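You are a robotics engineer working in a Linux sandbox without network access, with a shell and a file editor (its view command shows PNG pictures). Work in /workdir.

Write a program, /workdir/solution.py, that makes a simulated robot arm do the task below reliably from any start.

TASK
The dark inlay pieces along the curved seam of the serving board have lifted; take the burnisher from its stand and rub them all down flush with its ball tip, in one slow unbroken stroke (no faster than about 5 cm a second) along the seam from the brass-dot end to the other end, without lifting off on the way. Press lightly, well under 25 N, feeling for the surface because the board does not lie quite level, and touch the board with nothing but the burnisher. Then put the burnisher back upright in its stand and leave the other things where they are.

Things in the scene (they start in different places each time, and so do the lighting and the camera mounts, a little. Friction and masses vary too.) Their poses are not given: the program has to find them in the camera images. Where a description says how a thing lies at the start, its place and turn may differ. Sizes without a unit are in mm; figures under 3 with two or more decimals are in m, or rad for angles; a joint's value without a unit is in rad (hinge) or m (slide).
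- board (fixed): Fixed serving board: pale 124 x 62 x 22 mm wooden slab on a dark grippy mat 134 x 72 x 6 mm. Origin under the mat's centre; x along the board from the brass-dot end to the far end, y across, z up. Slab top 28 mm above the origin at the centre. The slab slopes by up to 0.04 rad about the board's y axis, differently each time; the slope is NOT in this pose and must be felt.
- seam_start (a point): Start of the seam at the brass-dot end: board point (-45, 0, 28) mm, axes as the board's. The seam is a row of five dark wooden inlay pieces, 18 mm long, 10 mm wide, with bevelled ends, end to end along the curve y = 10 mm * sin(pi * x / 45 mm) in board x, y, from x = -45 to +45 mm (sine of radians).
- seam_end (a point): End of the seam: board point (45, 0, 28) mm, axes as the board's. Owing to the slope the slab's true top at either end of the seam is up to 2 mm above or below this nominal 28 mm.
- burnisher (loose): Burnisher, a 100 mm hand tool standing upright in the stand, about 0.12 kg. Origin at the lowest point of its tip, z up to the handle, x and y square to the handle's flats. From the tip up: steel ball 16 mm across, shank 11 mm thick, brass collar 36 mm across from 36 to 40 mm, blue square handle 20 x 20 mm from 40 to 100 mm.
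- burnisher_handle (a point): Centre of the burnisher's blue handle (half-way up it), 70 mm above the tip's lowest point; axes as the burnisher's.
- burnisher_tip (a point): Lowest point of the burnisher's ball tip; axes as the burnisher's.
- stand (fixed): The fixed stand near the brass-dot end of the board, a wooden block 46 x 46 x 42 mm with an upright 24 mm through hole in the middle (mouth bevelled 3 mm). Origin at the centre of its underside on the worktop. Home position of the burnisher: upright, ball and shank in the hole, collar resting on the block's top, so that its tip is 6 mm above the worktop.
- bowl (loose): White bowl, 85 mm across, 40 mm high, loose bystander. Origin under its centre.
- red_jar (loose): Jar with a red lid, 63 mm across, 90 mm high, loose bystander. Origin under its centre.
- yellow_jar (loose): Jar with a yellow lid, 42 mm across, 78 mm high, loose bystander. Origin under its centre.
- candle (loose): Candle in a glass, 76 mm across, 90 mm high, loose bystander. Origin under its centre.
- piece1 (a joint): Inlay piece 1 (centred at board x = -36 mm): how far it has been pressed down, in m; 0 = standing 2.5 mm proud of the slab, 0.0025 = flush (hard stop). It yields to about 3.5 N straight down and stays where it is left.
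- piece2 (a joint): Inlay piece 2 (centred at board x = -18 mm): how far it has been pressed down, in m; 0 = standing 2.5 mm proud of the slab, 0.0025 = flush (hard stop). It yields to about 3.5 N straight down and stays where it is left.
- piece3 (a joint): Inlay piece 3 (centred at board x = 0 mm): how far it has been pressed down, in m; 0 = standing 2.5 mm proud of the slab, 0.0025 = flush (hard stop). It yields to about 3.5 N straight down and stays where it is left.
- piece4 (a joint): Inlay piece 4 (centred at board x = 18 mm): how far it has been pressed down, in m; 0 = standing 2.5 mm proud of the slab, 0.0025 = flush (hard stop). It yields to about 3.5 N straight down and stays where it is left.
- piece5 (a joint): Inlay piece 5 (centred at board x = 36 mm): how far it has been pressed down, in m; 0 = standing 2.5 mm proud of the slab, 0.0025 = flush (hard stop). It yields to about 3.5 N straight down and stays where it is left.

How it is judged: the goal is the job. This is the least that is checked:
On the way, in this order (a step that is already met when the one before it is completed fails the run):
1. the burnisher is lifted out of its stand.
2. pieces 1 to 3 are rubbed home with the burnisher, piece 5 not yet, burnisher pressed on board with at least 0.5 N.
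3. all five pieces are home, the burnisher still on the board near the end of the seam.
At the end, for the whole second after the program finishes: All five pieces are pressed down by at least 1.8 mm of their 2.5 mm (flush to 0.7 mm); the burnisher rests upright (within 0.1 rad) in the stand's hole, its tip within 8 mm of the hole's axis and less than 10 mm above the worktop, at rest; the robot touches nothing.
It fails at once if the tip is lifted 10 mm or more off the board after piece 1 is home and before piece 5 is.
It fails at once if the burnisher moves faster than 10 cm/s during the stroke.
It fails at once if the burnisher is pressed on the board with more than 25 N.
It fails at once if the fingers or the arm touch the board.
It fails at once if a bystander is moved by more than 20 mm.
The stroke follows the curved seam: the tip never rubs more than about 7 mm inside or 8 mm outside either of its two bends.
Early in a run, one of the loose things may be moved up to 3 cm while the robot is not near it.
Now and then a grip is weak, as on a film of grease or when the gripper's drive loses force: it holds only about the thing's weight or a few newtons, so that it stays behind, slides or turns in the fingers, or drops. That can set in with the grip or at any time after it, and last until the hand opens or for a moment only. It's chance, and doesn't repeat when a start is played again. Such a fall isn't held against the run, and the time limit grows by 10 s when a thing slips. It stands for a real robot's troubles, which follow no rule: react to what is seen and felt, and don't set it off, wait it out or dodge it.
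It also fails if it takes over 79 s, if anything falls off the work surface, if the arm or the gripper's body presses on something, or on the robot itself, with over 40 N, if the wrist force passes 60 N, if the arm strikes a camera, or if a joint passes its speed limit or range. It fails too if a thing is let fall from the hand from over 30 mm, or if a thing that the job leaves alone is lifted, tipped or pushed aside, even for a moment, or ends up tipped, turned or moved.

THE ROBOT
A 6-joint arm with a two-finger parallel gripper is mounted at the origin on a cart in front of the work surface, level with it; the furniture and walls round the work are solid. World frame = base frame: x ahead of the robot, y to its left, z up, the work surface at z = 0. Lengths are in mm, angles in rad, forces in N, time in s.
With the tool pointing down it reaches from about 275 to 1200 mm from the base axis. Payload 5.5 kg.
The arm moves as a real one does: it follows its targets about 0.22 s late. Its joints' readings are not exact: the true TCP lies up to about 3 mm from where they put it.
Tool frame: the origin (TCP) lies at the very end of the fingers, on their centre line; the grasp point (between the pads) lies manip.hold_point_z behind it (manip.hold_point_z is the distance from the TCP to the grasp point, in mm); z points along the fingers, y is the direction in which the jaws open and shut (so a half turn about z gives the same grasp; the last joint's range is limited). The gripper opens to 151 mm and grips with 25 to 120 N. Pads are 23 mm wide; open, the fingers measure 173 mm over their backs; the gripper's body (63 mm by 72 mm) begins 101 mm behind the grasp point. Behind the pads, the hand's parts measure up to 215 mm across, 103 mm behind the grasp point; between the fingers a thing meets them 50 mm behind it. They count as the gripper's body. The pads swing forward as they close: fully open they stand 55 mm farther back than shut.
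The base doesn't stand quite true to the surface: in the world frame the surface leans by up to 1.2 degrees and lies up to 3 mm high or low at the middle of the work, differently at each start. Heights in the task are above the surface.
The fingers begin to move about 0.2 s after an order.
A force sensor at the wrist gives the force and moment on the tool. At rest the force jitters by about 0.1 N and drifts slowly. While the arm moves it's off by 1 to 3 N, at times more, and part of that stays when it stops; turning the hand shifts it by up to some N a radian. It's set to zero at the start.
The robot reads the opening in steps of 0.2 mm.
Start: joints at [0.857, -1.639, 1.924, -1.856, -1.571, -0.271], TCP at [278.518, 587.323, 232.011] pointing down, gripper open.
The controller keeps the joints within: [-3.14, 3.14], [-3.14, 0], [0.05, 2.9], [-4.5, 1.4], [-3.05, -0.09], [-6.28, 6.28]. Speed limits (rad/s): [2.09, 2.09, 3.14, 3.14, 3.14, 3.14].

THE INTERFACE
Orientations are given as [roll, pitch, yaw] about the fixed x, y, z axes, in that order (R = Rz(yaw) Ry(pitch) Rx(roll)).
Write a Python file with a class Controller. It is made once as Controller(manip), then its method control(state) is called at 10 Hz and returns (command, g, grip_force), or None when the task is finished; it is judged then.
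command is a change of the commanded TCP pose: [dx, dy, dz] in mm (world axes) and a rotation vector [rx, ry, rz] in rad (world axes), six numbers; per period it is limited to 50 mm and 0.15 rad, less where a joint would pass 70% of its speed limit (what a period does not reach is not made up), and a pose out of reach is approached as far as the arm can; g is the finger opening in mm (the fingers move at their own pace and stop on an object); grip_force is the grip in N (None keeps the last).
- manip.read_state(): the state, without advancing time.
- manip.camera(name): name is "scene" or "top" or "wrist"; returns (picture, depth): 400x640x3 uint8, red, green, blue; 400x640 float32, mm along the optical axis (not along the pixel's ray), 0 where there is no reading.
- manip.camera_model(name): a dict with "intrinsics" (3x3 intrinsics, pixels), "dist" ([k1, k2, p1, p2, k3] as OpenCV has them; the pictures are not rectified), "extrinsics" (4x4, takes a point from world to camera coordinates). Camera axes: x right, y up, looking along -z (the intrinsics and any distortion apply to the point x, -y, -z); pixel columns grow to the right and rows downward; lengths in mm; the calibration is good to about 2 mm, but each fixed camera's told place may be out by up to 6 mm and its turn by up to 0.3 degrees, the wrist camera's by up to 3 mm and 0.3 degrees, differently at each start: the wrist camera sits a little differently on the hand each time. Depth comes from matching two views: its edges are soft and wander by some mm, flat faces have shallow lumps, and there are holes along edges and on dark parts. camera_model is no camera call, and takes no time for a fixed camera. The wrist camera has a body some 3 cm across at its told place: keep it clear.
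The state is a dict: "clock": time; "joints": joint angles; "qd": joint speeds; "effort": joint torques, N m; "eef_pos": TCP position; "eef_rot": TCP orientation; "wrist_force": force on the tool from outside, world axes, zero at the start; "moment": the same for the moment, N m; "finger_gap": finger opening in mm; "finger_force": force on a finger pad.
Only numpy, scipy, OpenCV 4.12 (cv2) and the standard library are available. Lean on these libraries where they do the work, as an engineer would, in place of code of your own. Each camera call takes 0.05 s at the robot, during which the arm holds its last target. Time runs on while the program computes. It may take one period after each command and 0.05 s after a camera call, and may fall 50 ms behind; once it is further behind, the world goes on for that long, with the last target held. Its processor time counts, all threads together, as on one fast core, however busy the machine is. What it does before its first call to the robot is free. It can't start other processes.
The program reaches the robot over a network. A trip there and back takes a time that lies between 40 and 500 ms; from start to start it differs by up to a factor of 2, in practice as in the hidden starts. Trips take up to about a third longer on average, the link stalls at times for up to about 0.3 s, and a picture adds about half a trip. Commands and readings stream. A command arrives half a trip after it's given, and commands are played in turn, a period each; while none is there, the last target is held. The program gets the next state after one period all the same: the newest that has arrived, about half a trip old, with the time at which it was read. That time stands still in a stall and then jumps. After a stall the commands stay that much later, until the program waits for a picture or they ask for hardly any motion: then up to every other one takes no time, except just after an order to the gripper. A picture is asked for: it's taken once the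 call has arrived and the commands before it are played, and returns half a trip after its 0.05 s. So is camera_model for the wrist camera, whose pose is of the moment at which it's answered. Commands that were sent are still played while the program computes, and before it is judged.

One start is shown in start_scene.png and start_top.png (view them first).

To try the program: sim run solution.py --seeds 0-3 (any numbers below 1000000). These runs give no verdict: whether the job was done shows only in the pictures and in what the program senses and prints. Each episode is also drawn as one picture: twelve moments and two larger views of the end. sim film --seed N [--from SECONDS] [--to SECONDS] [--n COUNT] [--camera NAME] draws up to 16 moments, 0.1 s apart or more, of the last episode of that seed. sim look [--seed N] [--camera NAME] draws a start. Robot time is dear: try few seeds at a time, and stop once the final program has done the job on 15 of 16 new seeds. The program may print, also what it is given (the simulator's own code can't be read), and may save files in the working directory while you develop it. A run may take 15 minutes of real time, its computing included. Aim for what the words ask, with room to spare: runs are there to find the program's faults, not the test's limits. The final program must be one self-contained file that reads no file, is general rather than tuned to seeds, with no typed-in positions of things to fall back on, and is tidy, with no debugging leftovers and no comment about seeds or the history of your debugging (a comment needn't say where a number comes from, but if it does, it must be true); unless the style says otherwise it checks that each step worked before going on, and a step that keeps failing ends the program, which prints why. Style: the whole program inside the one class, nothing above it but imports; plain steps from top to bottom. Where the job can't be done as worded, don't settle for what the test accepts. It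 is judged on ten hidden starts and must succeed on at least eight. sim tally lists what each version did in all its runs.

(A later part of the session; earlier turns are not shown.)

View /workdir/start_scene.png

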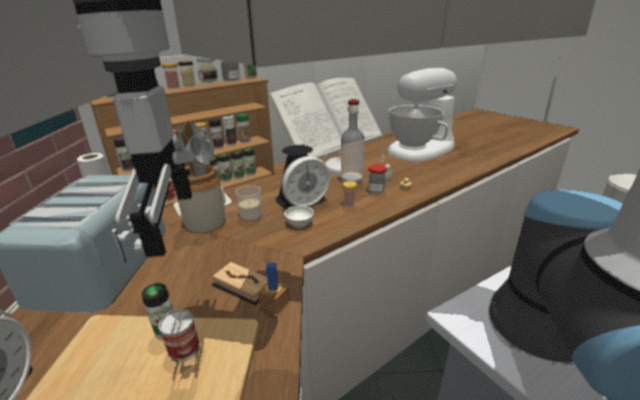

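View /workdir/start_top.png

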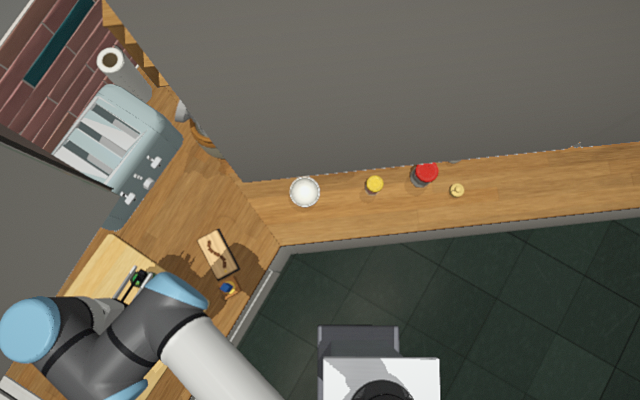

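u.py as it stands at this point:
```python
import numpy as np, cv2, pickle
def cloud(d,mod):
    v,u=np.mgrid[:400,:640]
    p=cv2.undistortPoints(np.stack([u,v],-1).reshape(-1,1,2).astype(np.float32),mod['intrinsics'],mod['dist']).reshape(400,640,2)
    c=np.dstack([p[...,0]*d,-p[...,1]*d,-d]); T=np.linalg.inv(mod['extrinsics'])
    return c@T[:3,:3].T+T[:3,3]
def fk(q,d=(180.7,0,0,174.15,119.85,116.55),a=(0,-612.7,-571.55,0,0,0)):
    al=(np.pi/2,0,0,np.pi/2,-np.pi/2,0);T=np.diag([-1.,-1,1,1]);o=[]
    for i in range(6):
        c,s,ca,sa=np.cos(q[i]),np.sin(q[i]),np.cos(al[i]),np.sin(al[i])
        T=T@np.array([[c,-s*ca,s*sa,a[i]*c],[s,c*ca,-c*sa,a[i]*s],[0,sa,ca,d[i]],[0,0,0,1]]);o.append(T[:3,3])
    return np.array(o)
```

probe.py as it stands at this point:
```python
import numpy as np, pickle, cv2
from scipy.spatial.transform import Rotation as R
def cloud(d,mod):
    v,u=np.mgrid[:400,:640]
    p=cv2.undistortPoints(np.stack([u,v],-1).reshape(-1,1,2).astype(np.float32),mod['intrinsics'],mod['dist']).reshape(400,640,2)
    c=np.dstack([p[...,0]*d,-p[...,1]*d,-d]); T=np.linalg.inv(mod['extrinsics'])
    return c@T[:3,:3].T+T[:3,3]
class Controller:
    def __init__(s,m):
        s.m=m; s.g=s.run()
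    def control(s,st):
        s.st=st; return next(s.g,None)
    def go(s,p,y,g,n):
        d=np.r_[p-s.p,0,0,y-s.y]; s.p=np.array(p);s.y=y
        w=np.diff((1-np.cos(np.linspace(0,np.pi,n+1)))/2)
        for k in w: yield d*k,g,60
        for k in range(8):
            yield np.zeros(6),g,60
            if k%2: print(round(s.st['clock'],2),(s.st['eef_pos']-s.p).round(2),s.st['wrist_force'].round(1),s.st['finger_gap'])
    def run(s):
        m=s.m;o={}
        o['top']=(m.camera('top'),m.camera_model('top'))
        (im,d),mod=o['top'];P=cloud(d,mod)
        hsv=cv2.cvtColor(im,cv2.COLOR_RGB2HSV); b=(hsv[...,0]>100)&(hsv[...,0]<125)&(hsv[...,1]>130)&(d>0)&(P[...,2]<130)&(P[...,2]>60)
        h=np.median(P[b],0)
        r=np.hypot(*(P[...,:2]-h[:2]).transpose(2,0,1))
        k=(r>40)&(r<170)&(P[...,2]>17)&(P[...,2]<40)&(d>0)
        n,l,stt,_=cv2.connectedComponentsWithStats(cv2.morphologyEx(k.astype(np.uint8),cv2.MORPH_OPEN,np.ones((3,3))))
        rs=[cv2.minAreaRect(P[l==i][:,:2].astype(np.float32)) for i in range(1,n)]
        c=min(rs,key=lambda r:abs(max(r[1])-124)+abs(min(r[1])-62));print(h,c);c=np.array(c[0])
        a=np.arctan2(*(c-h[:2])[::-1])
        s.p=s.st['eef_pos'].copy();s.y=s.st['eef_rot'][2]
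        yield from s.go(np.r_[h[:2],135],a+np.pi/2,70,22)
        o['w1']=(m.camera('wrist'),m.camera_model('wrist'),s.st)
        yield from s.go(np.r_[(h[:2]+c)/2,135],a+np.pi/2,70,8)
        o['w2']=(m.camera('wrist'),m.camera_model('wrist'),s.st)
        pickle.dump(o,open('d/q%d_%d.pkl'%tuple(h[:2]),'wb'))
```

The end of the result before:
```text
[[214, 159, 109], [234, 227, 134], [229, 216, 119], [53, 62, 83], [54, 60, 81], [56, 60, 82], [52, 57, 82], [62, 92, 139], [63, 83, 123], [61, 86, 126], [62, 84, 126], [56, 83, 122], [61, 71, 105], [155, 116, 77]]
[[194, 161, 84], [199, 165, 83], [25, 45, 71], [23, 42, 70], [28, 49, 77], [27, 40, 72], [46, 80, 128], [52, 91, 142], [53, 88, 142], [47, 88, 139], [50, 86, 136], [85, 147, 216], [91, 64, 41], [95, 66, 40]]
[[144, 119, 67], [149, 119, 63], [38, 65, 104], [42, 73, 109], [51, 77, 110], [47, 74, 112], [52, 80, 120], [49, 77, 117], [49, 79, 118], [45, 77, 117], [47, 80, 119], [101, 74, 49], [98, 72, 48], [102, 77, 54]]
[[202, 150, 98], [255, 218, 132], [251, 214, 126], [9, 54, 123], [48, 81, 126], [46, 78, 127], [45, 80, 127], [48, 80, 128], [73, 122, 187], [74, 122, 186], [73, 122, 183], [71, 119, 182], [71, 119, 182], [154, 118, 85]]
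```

```bash
cd /workdir; python3 - <<'E'
s=open('probe.py').read()
s=s[:s.index("    def run(s)")].replace("if k%2:","if k==7:")+'''
    def snap(s,k):
        s.o[k]=(s.m.camera('wrist'),s.m.camera_model('wrist'),s.st,s.m.camera('scene'),s.m.camera_model('scene'))
    def step(s,d,g):
        s.p=s.p+d
        yield np.r_[d,0,0,0],g,60
        st=s.st;print('%.2f cz %.2f z %.2f'%(st['clock'],s.p[2],st['eef_pos'][2]),st['wrist_force'].round(1),st['moment'].round(2),round(st['finger_gap'],1),round(st['finger_force'],1))
    def touch(s,g,f,v):
        f0=s.st['wrist_force'][2]
        for i in range(80):
            yield from s.step([0,0,-v],g)
            if s.st['wrist_force'][2]-f0>f:break
        for i in range(6): yield from s.step([0,0,0],g)
    def run(s):
        s.o={}
        s.p=s.st['eef_pos'].copy();s.y=s.st['eef_rot'][2]
        h=np.array([417.1,377.7]);c=np.array([503.7,434.3]);a=.585;y=2.09
        B=lambda x:c+R.from_euler('z',a).apply([x,10*np.sin(np.pi*x/45),0])[:2]
        yield from s.go(np.r_[h,135],y,50,22);s.snap(0)
        yield from s.go(np.r_[h,48],y,50,10);s.snap(1)
        yield from s.go(np.r_[h,48],y,23,2);s.snap(2)
        yield from s.touch(23,2,.3)
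        yield from s.step([0,0,.7],23)
        for i in range(9): yield from s.step([0,0,0],0)
        s.snap(3)
        z=s.p[2]
        yield from s.go(np.r_[h,z+44],y,0,8);s.snap(4)
        yield from s.go(np.r_[B(-40),z+44],y,0,8)
        yield from s.go(np.r_[B(-40),z+27],y,0,8)
        yield from s.touch(0,7,.15);s.snap(5)
        for x in np.arange(-40,-10,.6):
            yield from s.step(np.r_[B(x+.6)-B(x),.6*.045],0)
        yield from s.go(np.r_[s.p[:2],z+44],y,0,8)
        pickle.dump(s.o,open('d/c.pkl','wb'))
'''
open('probe2.py','w').write(s)
E
sim run probe2.py --seeds 3;python3 -c "
from u import *
o=pickle.load(open('d/c.pkl','rb'))
r=[cv2.resize(o[k][0][0][130:330,220:420,::-1],None,fx=3,fy=3,interpolation=cv2.INTER_CUBIC) for k in range(6)]
r+=[cv2.resize(o[k][3][0][180:300,200:320,::-1],None,fx=5,fy=5,interpolation=cv2.INTER_CUBIC) for k in (3,5)]
P=cloud(o[4][0][1],o[4][1]);z=cv2.applyColorMap(np.clip(P[...,2]*1.4,0,255).astype(np.uint8),cv2.COLORMAP_JET);z[o[4][0][1]==0]=0
r+=[cv2.resize(z[130:330,220:420],None,fx=3,fy=3,interpolation=0)]
cv2.imwrite('a.png',np.vstack([np.hstack(r[i:i+3]) for i in (0,3,6)]))"
```

View /workdir/a.png

```text
seed 3: ran (31.0 s)
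  peaks (forces smoothed over 0.04 s; joint_speed as a share of its limit): {'wrist_N': 15.87, 'joint_speed': 0.31}
  printed:
    2.94 [-0.01  0.02  0.02] [-0.2 -0.1 -0.2] 49.92
    5.32 [-0.   -0.    0.04] [-0.2 -0.1 -0.2] 49.92
    6.9 [ 0.01 -0.    0.  ] [-0.  -0.1 -0.3] 23.040000000000003
    7.56 cz 47.70 z 48.00 [-0.1  0.  -0.2] [ 0.01  0.   -0.  ] 23.0 0.0
    7.65 cz 47.40 z 48.00 [-0.  -0.1 -0.2] [ 0.01  0.01 -0.01] 23.0 0.0
    7.76 cz 47.10 z 47.91 [-0.1 -0.  -0.2] [ 0.01 -0.01  0.  ] 23.0 0.0
    7.86 cz 46.80 z 47.72 [-0.2 -0.1 -0.2] [ 0.01  0.01 -0.01] 23.0 0.0
    7.96 cz 46.50 z 47.46 [-0.1 -0.1 -0.1] [ 0.    0.01 -0.  ] 23.0 0.0
    8.06 cz 46.20 z 47.18 [-0.  -0.1 -0.1] [ 0.02 -0.   -0.  ] 23.0 0.0
    8.16 cz 45.90 z 46.89 [-0.2 -0.1 -0.3] [ 0. -0.  0.] 23.0 0.0
    8.26 cz 45.60 z 46.61 [-0.4  0.  -0.2] [ 0.   -0.01  0.  ] 23.0 0.0
    8.36 cz 45.30 z 46.29 [-0.1 -0.1 -0.2] [ 0.01 -0.    0.01] 23.0 0.0
    8.46 cz 45.00 z 45.99 [-0.2 -0.1 -0.1] [ 0.    0.02 -0.  ] 23.0 0.0
    8.54 cz 44.70 z 45.75 [-0.2 -0.2 -0.2] [ 0.   -0.01  0.01] 23.0 0.0
    8.65 cz 44.40 z 45.43 [-0.1  0.  -0.2] [ 0.01 -0.01  0.01] 23.0 0.0
    8.76 cz 44.10 z 45.10 [-0.2  0.1 -0.2] [ 0.02  0.01 -0.  ] 23.0 0.0
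    8.86 cz 43.80 z 44.79 [-0.1 -0.  -0.3] [ 0.02 -0.01 -0.  ] 23.0 0.0
    8.95 cz 43.50 z 44.52 [-0.2  0.  -0.2] [ 0.01 -0.01  0.01] 23.0 0.0
    9.06 cz 43.20 z 44.19 [-0.2  0.1 -0.3] [ 0.01 -0.02  0.01] 23.0 0.0
    9.15 cz 42.90 z 43.92 [-0.1 -0.1 -0.1] [ 0.    0.   -0.01] 23.0 0.0
    9.24 cz 42.60 z 43.65 [-0.3 -0.  -0.1] [ 0.01  0.   -0.01] 23.0 0.0
    9.36 cz 42.30 z 43.30 [-0.3  0.  -0.1] [ 0. -0. -0.] 23.0 0.0
    9.46 cz 42.00 z 43.00 [-0.3 -0.1 -0.1] [ 0.02  0.   -0.  ] 23.0 0.0
    9.56 cz 41.70 z 42.70 [-0.2 -0.2  0. ] [ 0.   -0.01  0.  ] 23.0 0.0
    9.66 cz 41.40 z 42.40 [-0.2 -0.  -0.1] [0. 0. 0.] 23.0 0.0
    9.76 cz 41.10 z 42.10 [-0.1 -0.   0.1] [-0.    0.   -0.01] 23.0 0.0
    9.86 cz 40.80 z 41.79 [-0.3 -0.1 -0.1] [ 0.01 -0.01  0.01] 23.0 0.0
    9.94 cz 40.50 z 41.54 [-0.2 -0.1  0.1] [ 0.01 -0.   -0.  ] 23.0 0.0
    10.05 cz 40.20 z 41.21 [-0.2  0.1 -0.2] [0.   0.   0.01] 23.0 0.0
    10.15 cz 39.90 z 40.92 [-0.2 -0.  -0.1] [ 0. -0. -0.] 23.0 0.0
    10.26 cz 39.60 z 40.60 [-0.5 -0.4  1.7] [-0.04  0.09 -0.01] 23.0 0.9
    10.35 cz 39.60 z 40.51 [-1.7 -0.8  5.3] [-0.22  0.48  0.01] 23.0 2.8
    10.44 cz 39.60 z 40.44 [-2.5 -1.1  8.2] [-0.32  0.67  0.  ] 23.0 4.3
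    10.56 cz 39.60 z 40.39 [-2.8 -1.1 11. ] [-0.4   0.84 -0.  ] 23.0 5.6
    10.65 cz 39.60 z 40.37 [-3.1 -1.3 11.6] [-0.42  0.92 -0.  ] 23.0 6.0
    10.76 cz 39.60 z 40.36 [-3.1 -1.3 12.1] [-0.44  0.95 -0.  ] 23.0 6.2
    10.86 cz 39.60 z 40.36 [-3.1 -1.4 12.4] [-0.46  0.97 -0.  ] 23.0 6.3
    10.96 cz 40.30 z 40.35 [-3.3 -1.4 12.6] [-0.47  0.98 -0.01] 23.0 6.4
    11.06 cz 40.30 z 40.35 [-3.3 -1.4 12.5] [-0.47  0.99 -0.01] 23.0 6.3
    11.08 cz 40.30 z 40.35 [-3.  -1.3 11.9] [-0.46  0.95  0.01] 23.0 6.1
    11.26 cz 40.30 z 40.52 [-0.3 -0.1  4.6] [ 0.03 -0.07 -0.01] 23.0 2.4
    11.35 cz 40.30 z 40.97 [-1.1  0.  10. ] [-0.12  0.4  -0.01] 18.2 62.9
    11.44 cz 40.30 z 41.00 [0.1 0.3 8. ] [ 0.18 -0.25  0.01] 18.2 63.0
    11.53 cz 40.30 z 41.01 [0.3 0.5 7.4] [ 0.23 -0.39  0.01] 18.2 63.0
    11.65 cz 40.30 z 41.01 [0.5 0.6 7.2] [ 0.29 -0.44  0.  ] 18.2 63.0
    11.76 cz 40.30 z 41.01 [0.6 0.6 7. ] [ 0.3  -0.46 -0.01] 18.2 63.0
    11.85 cz 40.30 z 41.00 [0.6 0.6 7. ] [ 0.3  -0.47  0.02] 18.2 63.0
    14.05 [-0.1  -0.05 -0.14] [-0.1  0.  -1.5] 18.24
    16.25 [-0.24 -0.14 -0.12] [-0.2 -0.1 -1.5] 18.24
    17.85 [-0.11 -0.06 -0.1 ] [-0.1  0.1 -1.3] 18.24
    17.96 cz 67.15 z 67.20 [-0.1  0.  -1.3] [ 0.01 -0.01  0.01] 18.2 63.3
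    18.06 cz 67.00 z 67.19 [-0.2  0.  -1.5] [ 0.    0.   -0.01] 18.2 63.3
    18.16 cz 66.85 z 67.16 [-0.1 -0.1 -1.3] [ 0.01 -0.01  0.01] 18.2 63.3
    18.25 cz 66.70 z 67.09 [ 0.  -0.  -1.4] [0. 0. 0.] 18.2 63.3
    18.35 cz 66.55 z 66.97 [-0.   0.1 -1.3] [ 0.   -0.01  0.01] 18.2 63.3
    18.45 cz 66.40 z 66.84 [ 0.   0.  -1.5] [-0.   -0.01  0.  ] 18.2 63.3
    18.54 cz 66.25 z 66.71 [ 0.  -0.1 -1.4] [ 0.02 -0.01  0.02] 18.2 63.3
    18.65 cz 66.10 z 66.53 [ 0.1 -0.  -1.4] [ 0.   -0.02  0.  ] 18.2 63.3
    18.76 cz 65.95 z 66.36 [ 0.   0.1 -1.6] [-0.01 -0.01 -0.02] 18.2 63.3
    18.86 cz 65.80 z 66.22 [ 0.   0.1 -1.5] [ 0.01 -0.03  0.  ] 18.2 63.3
    18.95 cz 65.65 z 66.10 [-0.1  0.1 -1.4] [ 0.01 -0.   -0.01] 18.2 63.3
    19.06 cz 65.50 z 65.93 [ 0.  -0.1 -1.4] [ 0.01 -0.01 -0.  ] 18.2 63.3
    19.15 cz 65.35 z 65.79 [-0.  -0.  -1.6] [-0.   -0.01  0.01] 18.2 63.3
    19.25 cz 65.20 z 65.64 [-0.  -0.1 -1.4] [-0.   -0.02  0.  ] 18.2 63.3
    19.36 cz 65.05 z 65.48 [-0.2 -0.2 -1.4] [ 0.01 -0.01  0.01] 18.2 63.3
    19.43 cz 64.90 z 65.37 [-0.1 -0.2 -1.3] [ 0.01 -0.01 -0.01] 18.2 63.3
    19.56 cz 64.75 z 65.19 [ 0.  -0.  -1.4] [ 0.01 -0.01  0.01] 18.2 63.3
    19.65 cz 64.60 z 65.06 [ 0.  -0.1 -1.3] [-0.   -0.01  0.01] 18.2 63.3
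    19.73 cz 64.45 z 64.93 [-0.1 -0.1 -1.2] [ 0.01  0.   -0.  ] 18.2 63.4
    19.85 cz 64.30 z 64.79 [-0.3 -0.3 -0.2] [-0.05  0.11  0.01] 18.2 63.7
    19.95 cz 64.15 z 64.70 [-0.8 -0.3  1.1] [-0.15  0.28  0.01] 18.2 63.8
    20.04 cz 64.00 z 64.61 [-1.2 -0.5  2. ] [-0.2   0.45 -0.  ] 18.2 63.8
    20.15 cz 63.85 z 64.47 [-1.3 -0.6  1.9] [-0.22  0.45  0.  ] 18.2 63.8
    20.25 cz 63.70 z 64.32 [-1.1 -0.6  1.9] [-0.21  0.44  0.  ] 18.2 63.8
    20.35 cz 63.55 z 64.18 [-1.4 -0.4  1.9] [-0.2   0.43 -0.01] 18.2 63.8
    20.46 cz 63.40 z 64.03 [-1.  -0.5  1.8] [-0.19  0.42 -0.01] 18.2 63.9
    20.56 cz 63.25 z 63.87 [-1.1 -0.4  1.9] [-0.18  0.41  0.02] 18.2 63.9
    20.65 cz 63.10 z 63.73 [-1.1 -0.5  1.9] [-0.18  0.4   0.01] 18.2 63.9
    20.76 cz 62.95 z 63.57 [-1.1 -0.5  1.9] [-0.17  0.39  0.01] 18.2 63.9
    20.85 cz 62.80 z 63.44 [-1.1 -0.5  1.9] [-0.17  0.39 -0.01] 18.2 63.9
    20.93 cz 62.65 z 63.32 [-0.9 -0.5  2. ] [-0.17  0.38 -0.  ] 18.2 63.9
    21.06 cz 62.50 z 63.14 [-1.  -0.4  1.8] [-0.15  0.36 -0.  ] 18.2 63.9
    21.15 cz 62.35 z 63.00 [-1.  -0.4  1.9] [-0.16  0.35 -0.  ] 18.2 63.9
    21.26 cz 62.20 z 62.85 [-1.  -0.3  2. ] [-0.15  0.34  0.  ] 18.2 63.9
    21.33 cz 62.05 z 62.72 [-1.  -0.4  1.9] [-0.15  0.33 -0.  ] 18.2 63.9
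    21.46 cz 61.90 z 62.58 [-1.1 -0.5  2.8] [-0.21  0.44  0.  ] 18.2 64.0
    21.56 cz 61.75 z 62.46 [-1.6 -0.7  4.1] [-0.3   0.64 -0.01] 18.2 64.1
    21.65 cz 61.60 z 62.39 [-2.1 -1.   5.4] [-0.39  0.82  0.01] 18.2 64.2
    21.76 cz 61.45 z 62.32 [-2.5 -1.2  7.2] [-0.49  1.04 -0.01] 18.2 64.4
    21.86 cz 61.45 z 62.26 [-2.8 -1.3  8.8] [-0.57  1.21  0.01] 18.2 64.7
    21.94 cz 61.45 z 62.22 [-3.5 -1.4 10.5] [-0.67  1.42 -0.01] 18.2 64.8
    22.06 cz 61.45 z 62.18 [-3.8 -1.7 11.8] [-0.74  1.57  0.01] 18.2 64.9
    22.14 cz 61.45 z 62.17 [-4.1 -1.9 12.5] [-0.81  1.72 -0.01] 18.2 65.0
    22.26 cz 61.45 z 62.15 [-4.3 -1.9 13.1] [-0.85  1.78 -0.03] 18.2 64.7
    22.36 cz 61.45 z 62.15 [-4.  -1.7 13. ] [-0.75  1.59 -0.01] 18.2 64.9
    23.07 cz 61.48 z 62.16 [-3.5 -1.4 12.4] [-0.66  1.46 -0.  ] 18.2 64.8
    23.15 cz 61.50 z 62.17 [-3.6 -1.5 12.4] [-0.67  1.5  -0.02] 18.2 64.8
    23.27 cz 61.53 z 62.17 [-4.2 -1.4 13. ] [-0.63  1.79  0.01] 18.2 64.9
    23.37 cz 61.56 z 62.21 [-4.1 -1.  12.9] [-0.38  1.75 -0.01] 18.2 65.0
    23.47 cz 61.58 z 62.25 [-3.9 -0.5 12.6] [-0.25  1.65 -0.  ] 18.2 65.0
    23.57 cz 61.61 z 62.29 [-3.5 -0.3 12.5] [-0.19  1.53  0.  ] 18.2 65.0
    23.67 cz 61.64 z 62.32 [-3.9 -0.6 12.6] [-0.23  1.67 -0.  ] 18.2 65.0
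    23.77 cz 61.67 z 62.35 [-4.2 -0.6 12.7] [-0.23  1.7  -0.  ] 18.2 65.0
    23.87 cz 61.69 z 62.37 [-4.1 -0.3 12.9] [-0.25  1.71 -0.  ] 18.2 65.0
    23.96 cz 61.72 z 62.39 [-4.1 -0.5 12.8] [-0.24  1.65 -0.01] 18.2 65.0
    24.07 cz 61.75 z 62.44 [-4.1 -0.5 12.8] [-0.28  1.74 -0.02] 18.2 65.0
    24.16 cz 61.77 z 62.45 [-4.  -0.8 12.8] [-0.29  1.68  0.  ] 18.2 65.0
    24.25 cz 61.80 z 62.48 [-3.9 -0.5 12.7] [-0.3   1.62 -0.  ] 18.2 65.0
    24.36 cz 61.83 z 62.51 [-3.9 -0.7 12.9] [-0.31  1.61 -0.02] 18.2 65.0
    24.45 cz 61.86 z 62.53 [-3.8 -0.9 12.8] [-0.31  1.57 -0.01] 18.2 65.0
    24.55 cz 61.88 z 62.56 [-3.7 -0.7 12.4] [-0.33  1.53  0.  ] 18.2 65.0
    24.66 cz 61.91 z 62.59 [-3.5 -0.7 12.1] [-0.33  1.38 -0.01] 18.2 65.0
    24.77 cz 61.94 z 62.60 [-3.1 -0.9 11.6] [-0.33  1.29 -0.01] 18.2 64.9
    24.87 cz 61.96 z 62.61 [-3.6 -1.  11.8] [-0.44  1.47 -0.  ] 18.2 64.9
    24.96 cz 61.99 z 62.61 [-4.9 -1.7 13.5] [-0.76  2.    0.  ] 18.2 64.7
    25.07 cz 62.02 z 62.62 [-5.5 -2.4 14.4] [-1.11  2.32 -0.02] 18.2 64.0
    25.17 cz 62.04 z 62.65 [-5.7 -2.7 14.4] [-1.22  2.4  -0.01] 18.2 63.9
    25.27 cz 62.07 z 62.67 [-5.7 -2.8 14.4] [-1.26  2.42 -0.  ] 18.2 63.9
    25.37 cz 62.10 z 62.69 [-5.3 -2.9 14.5] [-1.24  2.28 -0.02] 18.2 63.9
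    25.45 cz 62.13 z 62.72 [-5.6 -2.9 14.6] [-1.3   2.36 -0.01] 18.2 63.9
    25.57 cz 62.15 z 62.74 [-5.3 -2.8 14.3] [-1.28  2.21 -0.03] 18.2 63.9
    25.67 cz 62.18 z 62.78 [-5.2 -3.2 14.3] [-1.32  2.25 -0.01] 18.2 63.8
    25.77 cz 62.21 z 62.82 [-5.1 -2.9 14.3] [-1.29  2.15 -0.01] 18.2 63.9
    25.87 cz 62.23 z 62.84 [-4.7 -3.  14. ] [-1.21  1.97  0.  ] 18.2 63.9
    25.97 cz 62.26 z 62.90 [-4.5 -2.7 13.5] [-1.18  1.97 -0.01] 18.2 63.9
    26.06 cz 62.29 z 62.91 [-4.4 -2.6 13. ] [-1.1   1.82 -0.01] 18.2 63.8
    26.16 cz 62.31 z 62.97 [-4.  -2.4 13.5] [-1.1   1.71 -0.  ] 18.2 63.9
    26.26 cz 62.34 z 63.03 [-4.1 -2.6 13.8] [-1.15  1.69 -0.01] 18.2 63.9
    26.36 cz 62.37 z 63.07 [-3.7 -2.5 13.5] [-1.13  1.53 -0.01] 18.2 64.0
    26.47 cz 62.40 z 63.11 [-3.4 -2.3 13.6] [-1.09  1.44 -0.02] 18.2 64.0
    26.56 cz 62.42 z 63.15 [-3.7 -2.6 13.4] [-1.12  1.43 -0.02] 18.2 64.0
    26.66 cz 62.45 z 63.18 [-3.5 -2.6 13.5] [-1.17  1.42 -0.02] 18.2 64.0
    26.77 cz 62.48 z 63.21 [-3.1 -2.5 13.2] [-1.08  1.29  0.  ] 18.2 64.0
    26.86 cz 62.50 z 63.24 [-3.3 -2.8 13.3] [-1.14  1.28 -0.01] 18.2 64.0
    26.97 cz 62.53 z 63.28 [-3.  -2.6 13.2] [-1.14  1.24 -0.02] 18.2 64.0
    27.07 cz 62.56 z 63.30 [-3.  -2.9 13.2] [-1.15  1.23 -0.  ] 18.2 64.0
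    27.17 cz 62.58 z 63.32 [-2.9 -2.8 13. ] [-1.16  1.16 -0.  ] 18.2 64.0
    27.26 cz 62.61 z 63.35 [-3.  -2.7 12.9] [-1.2   1.16  0.01] 18.2 64.0
    27.37 cz 62.64 z 63.38 [-2.7 -2.9 13.2] [-1.21  1.13 -0.  ] 18.2 64.0
    27.47 cz 62.67 z 63.42 [-2.8 -2.9 12.8] [-1.27  1.15 -0.  ] 18.2 64.0
    27.57 cz 62.69 z 63.44 [-2.6 -2.8 12.3] [-1.21  1.05 -0.  ] 18.2 64.0
    27.65 cz 62.72 z 63.46 [-2.7 -3.1 12.3] [-1.21  1.03 -0.01] 18.2 64.0
    27.77 cz 62.75 z 63.48 [-2.1 -2.6 11.7] [-1.01  0.79  0.01] 18.2 63.9
    27.87 cz 62.77 z 63.48 [-2.  -2.6 11.5] [-1.05  0.78 -0.  ] 18.2 63.9
    27.96 cz 62.80 z 63.51 [-1.9 -2.6 11.3] [-1.03  0.73  0.  ] 18.2 63.8
    29.57 [-0.1  -0.06 -0.13] [-0.   0.1 -1.5] 18.048000000000002
seed 3 drawn, picture: /workdir/pics/film_6_3.png
1 run
```

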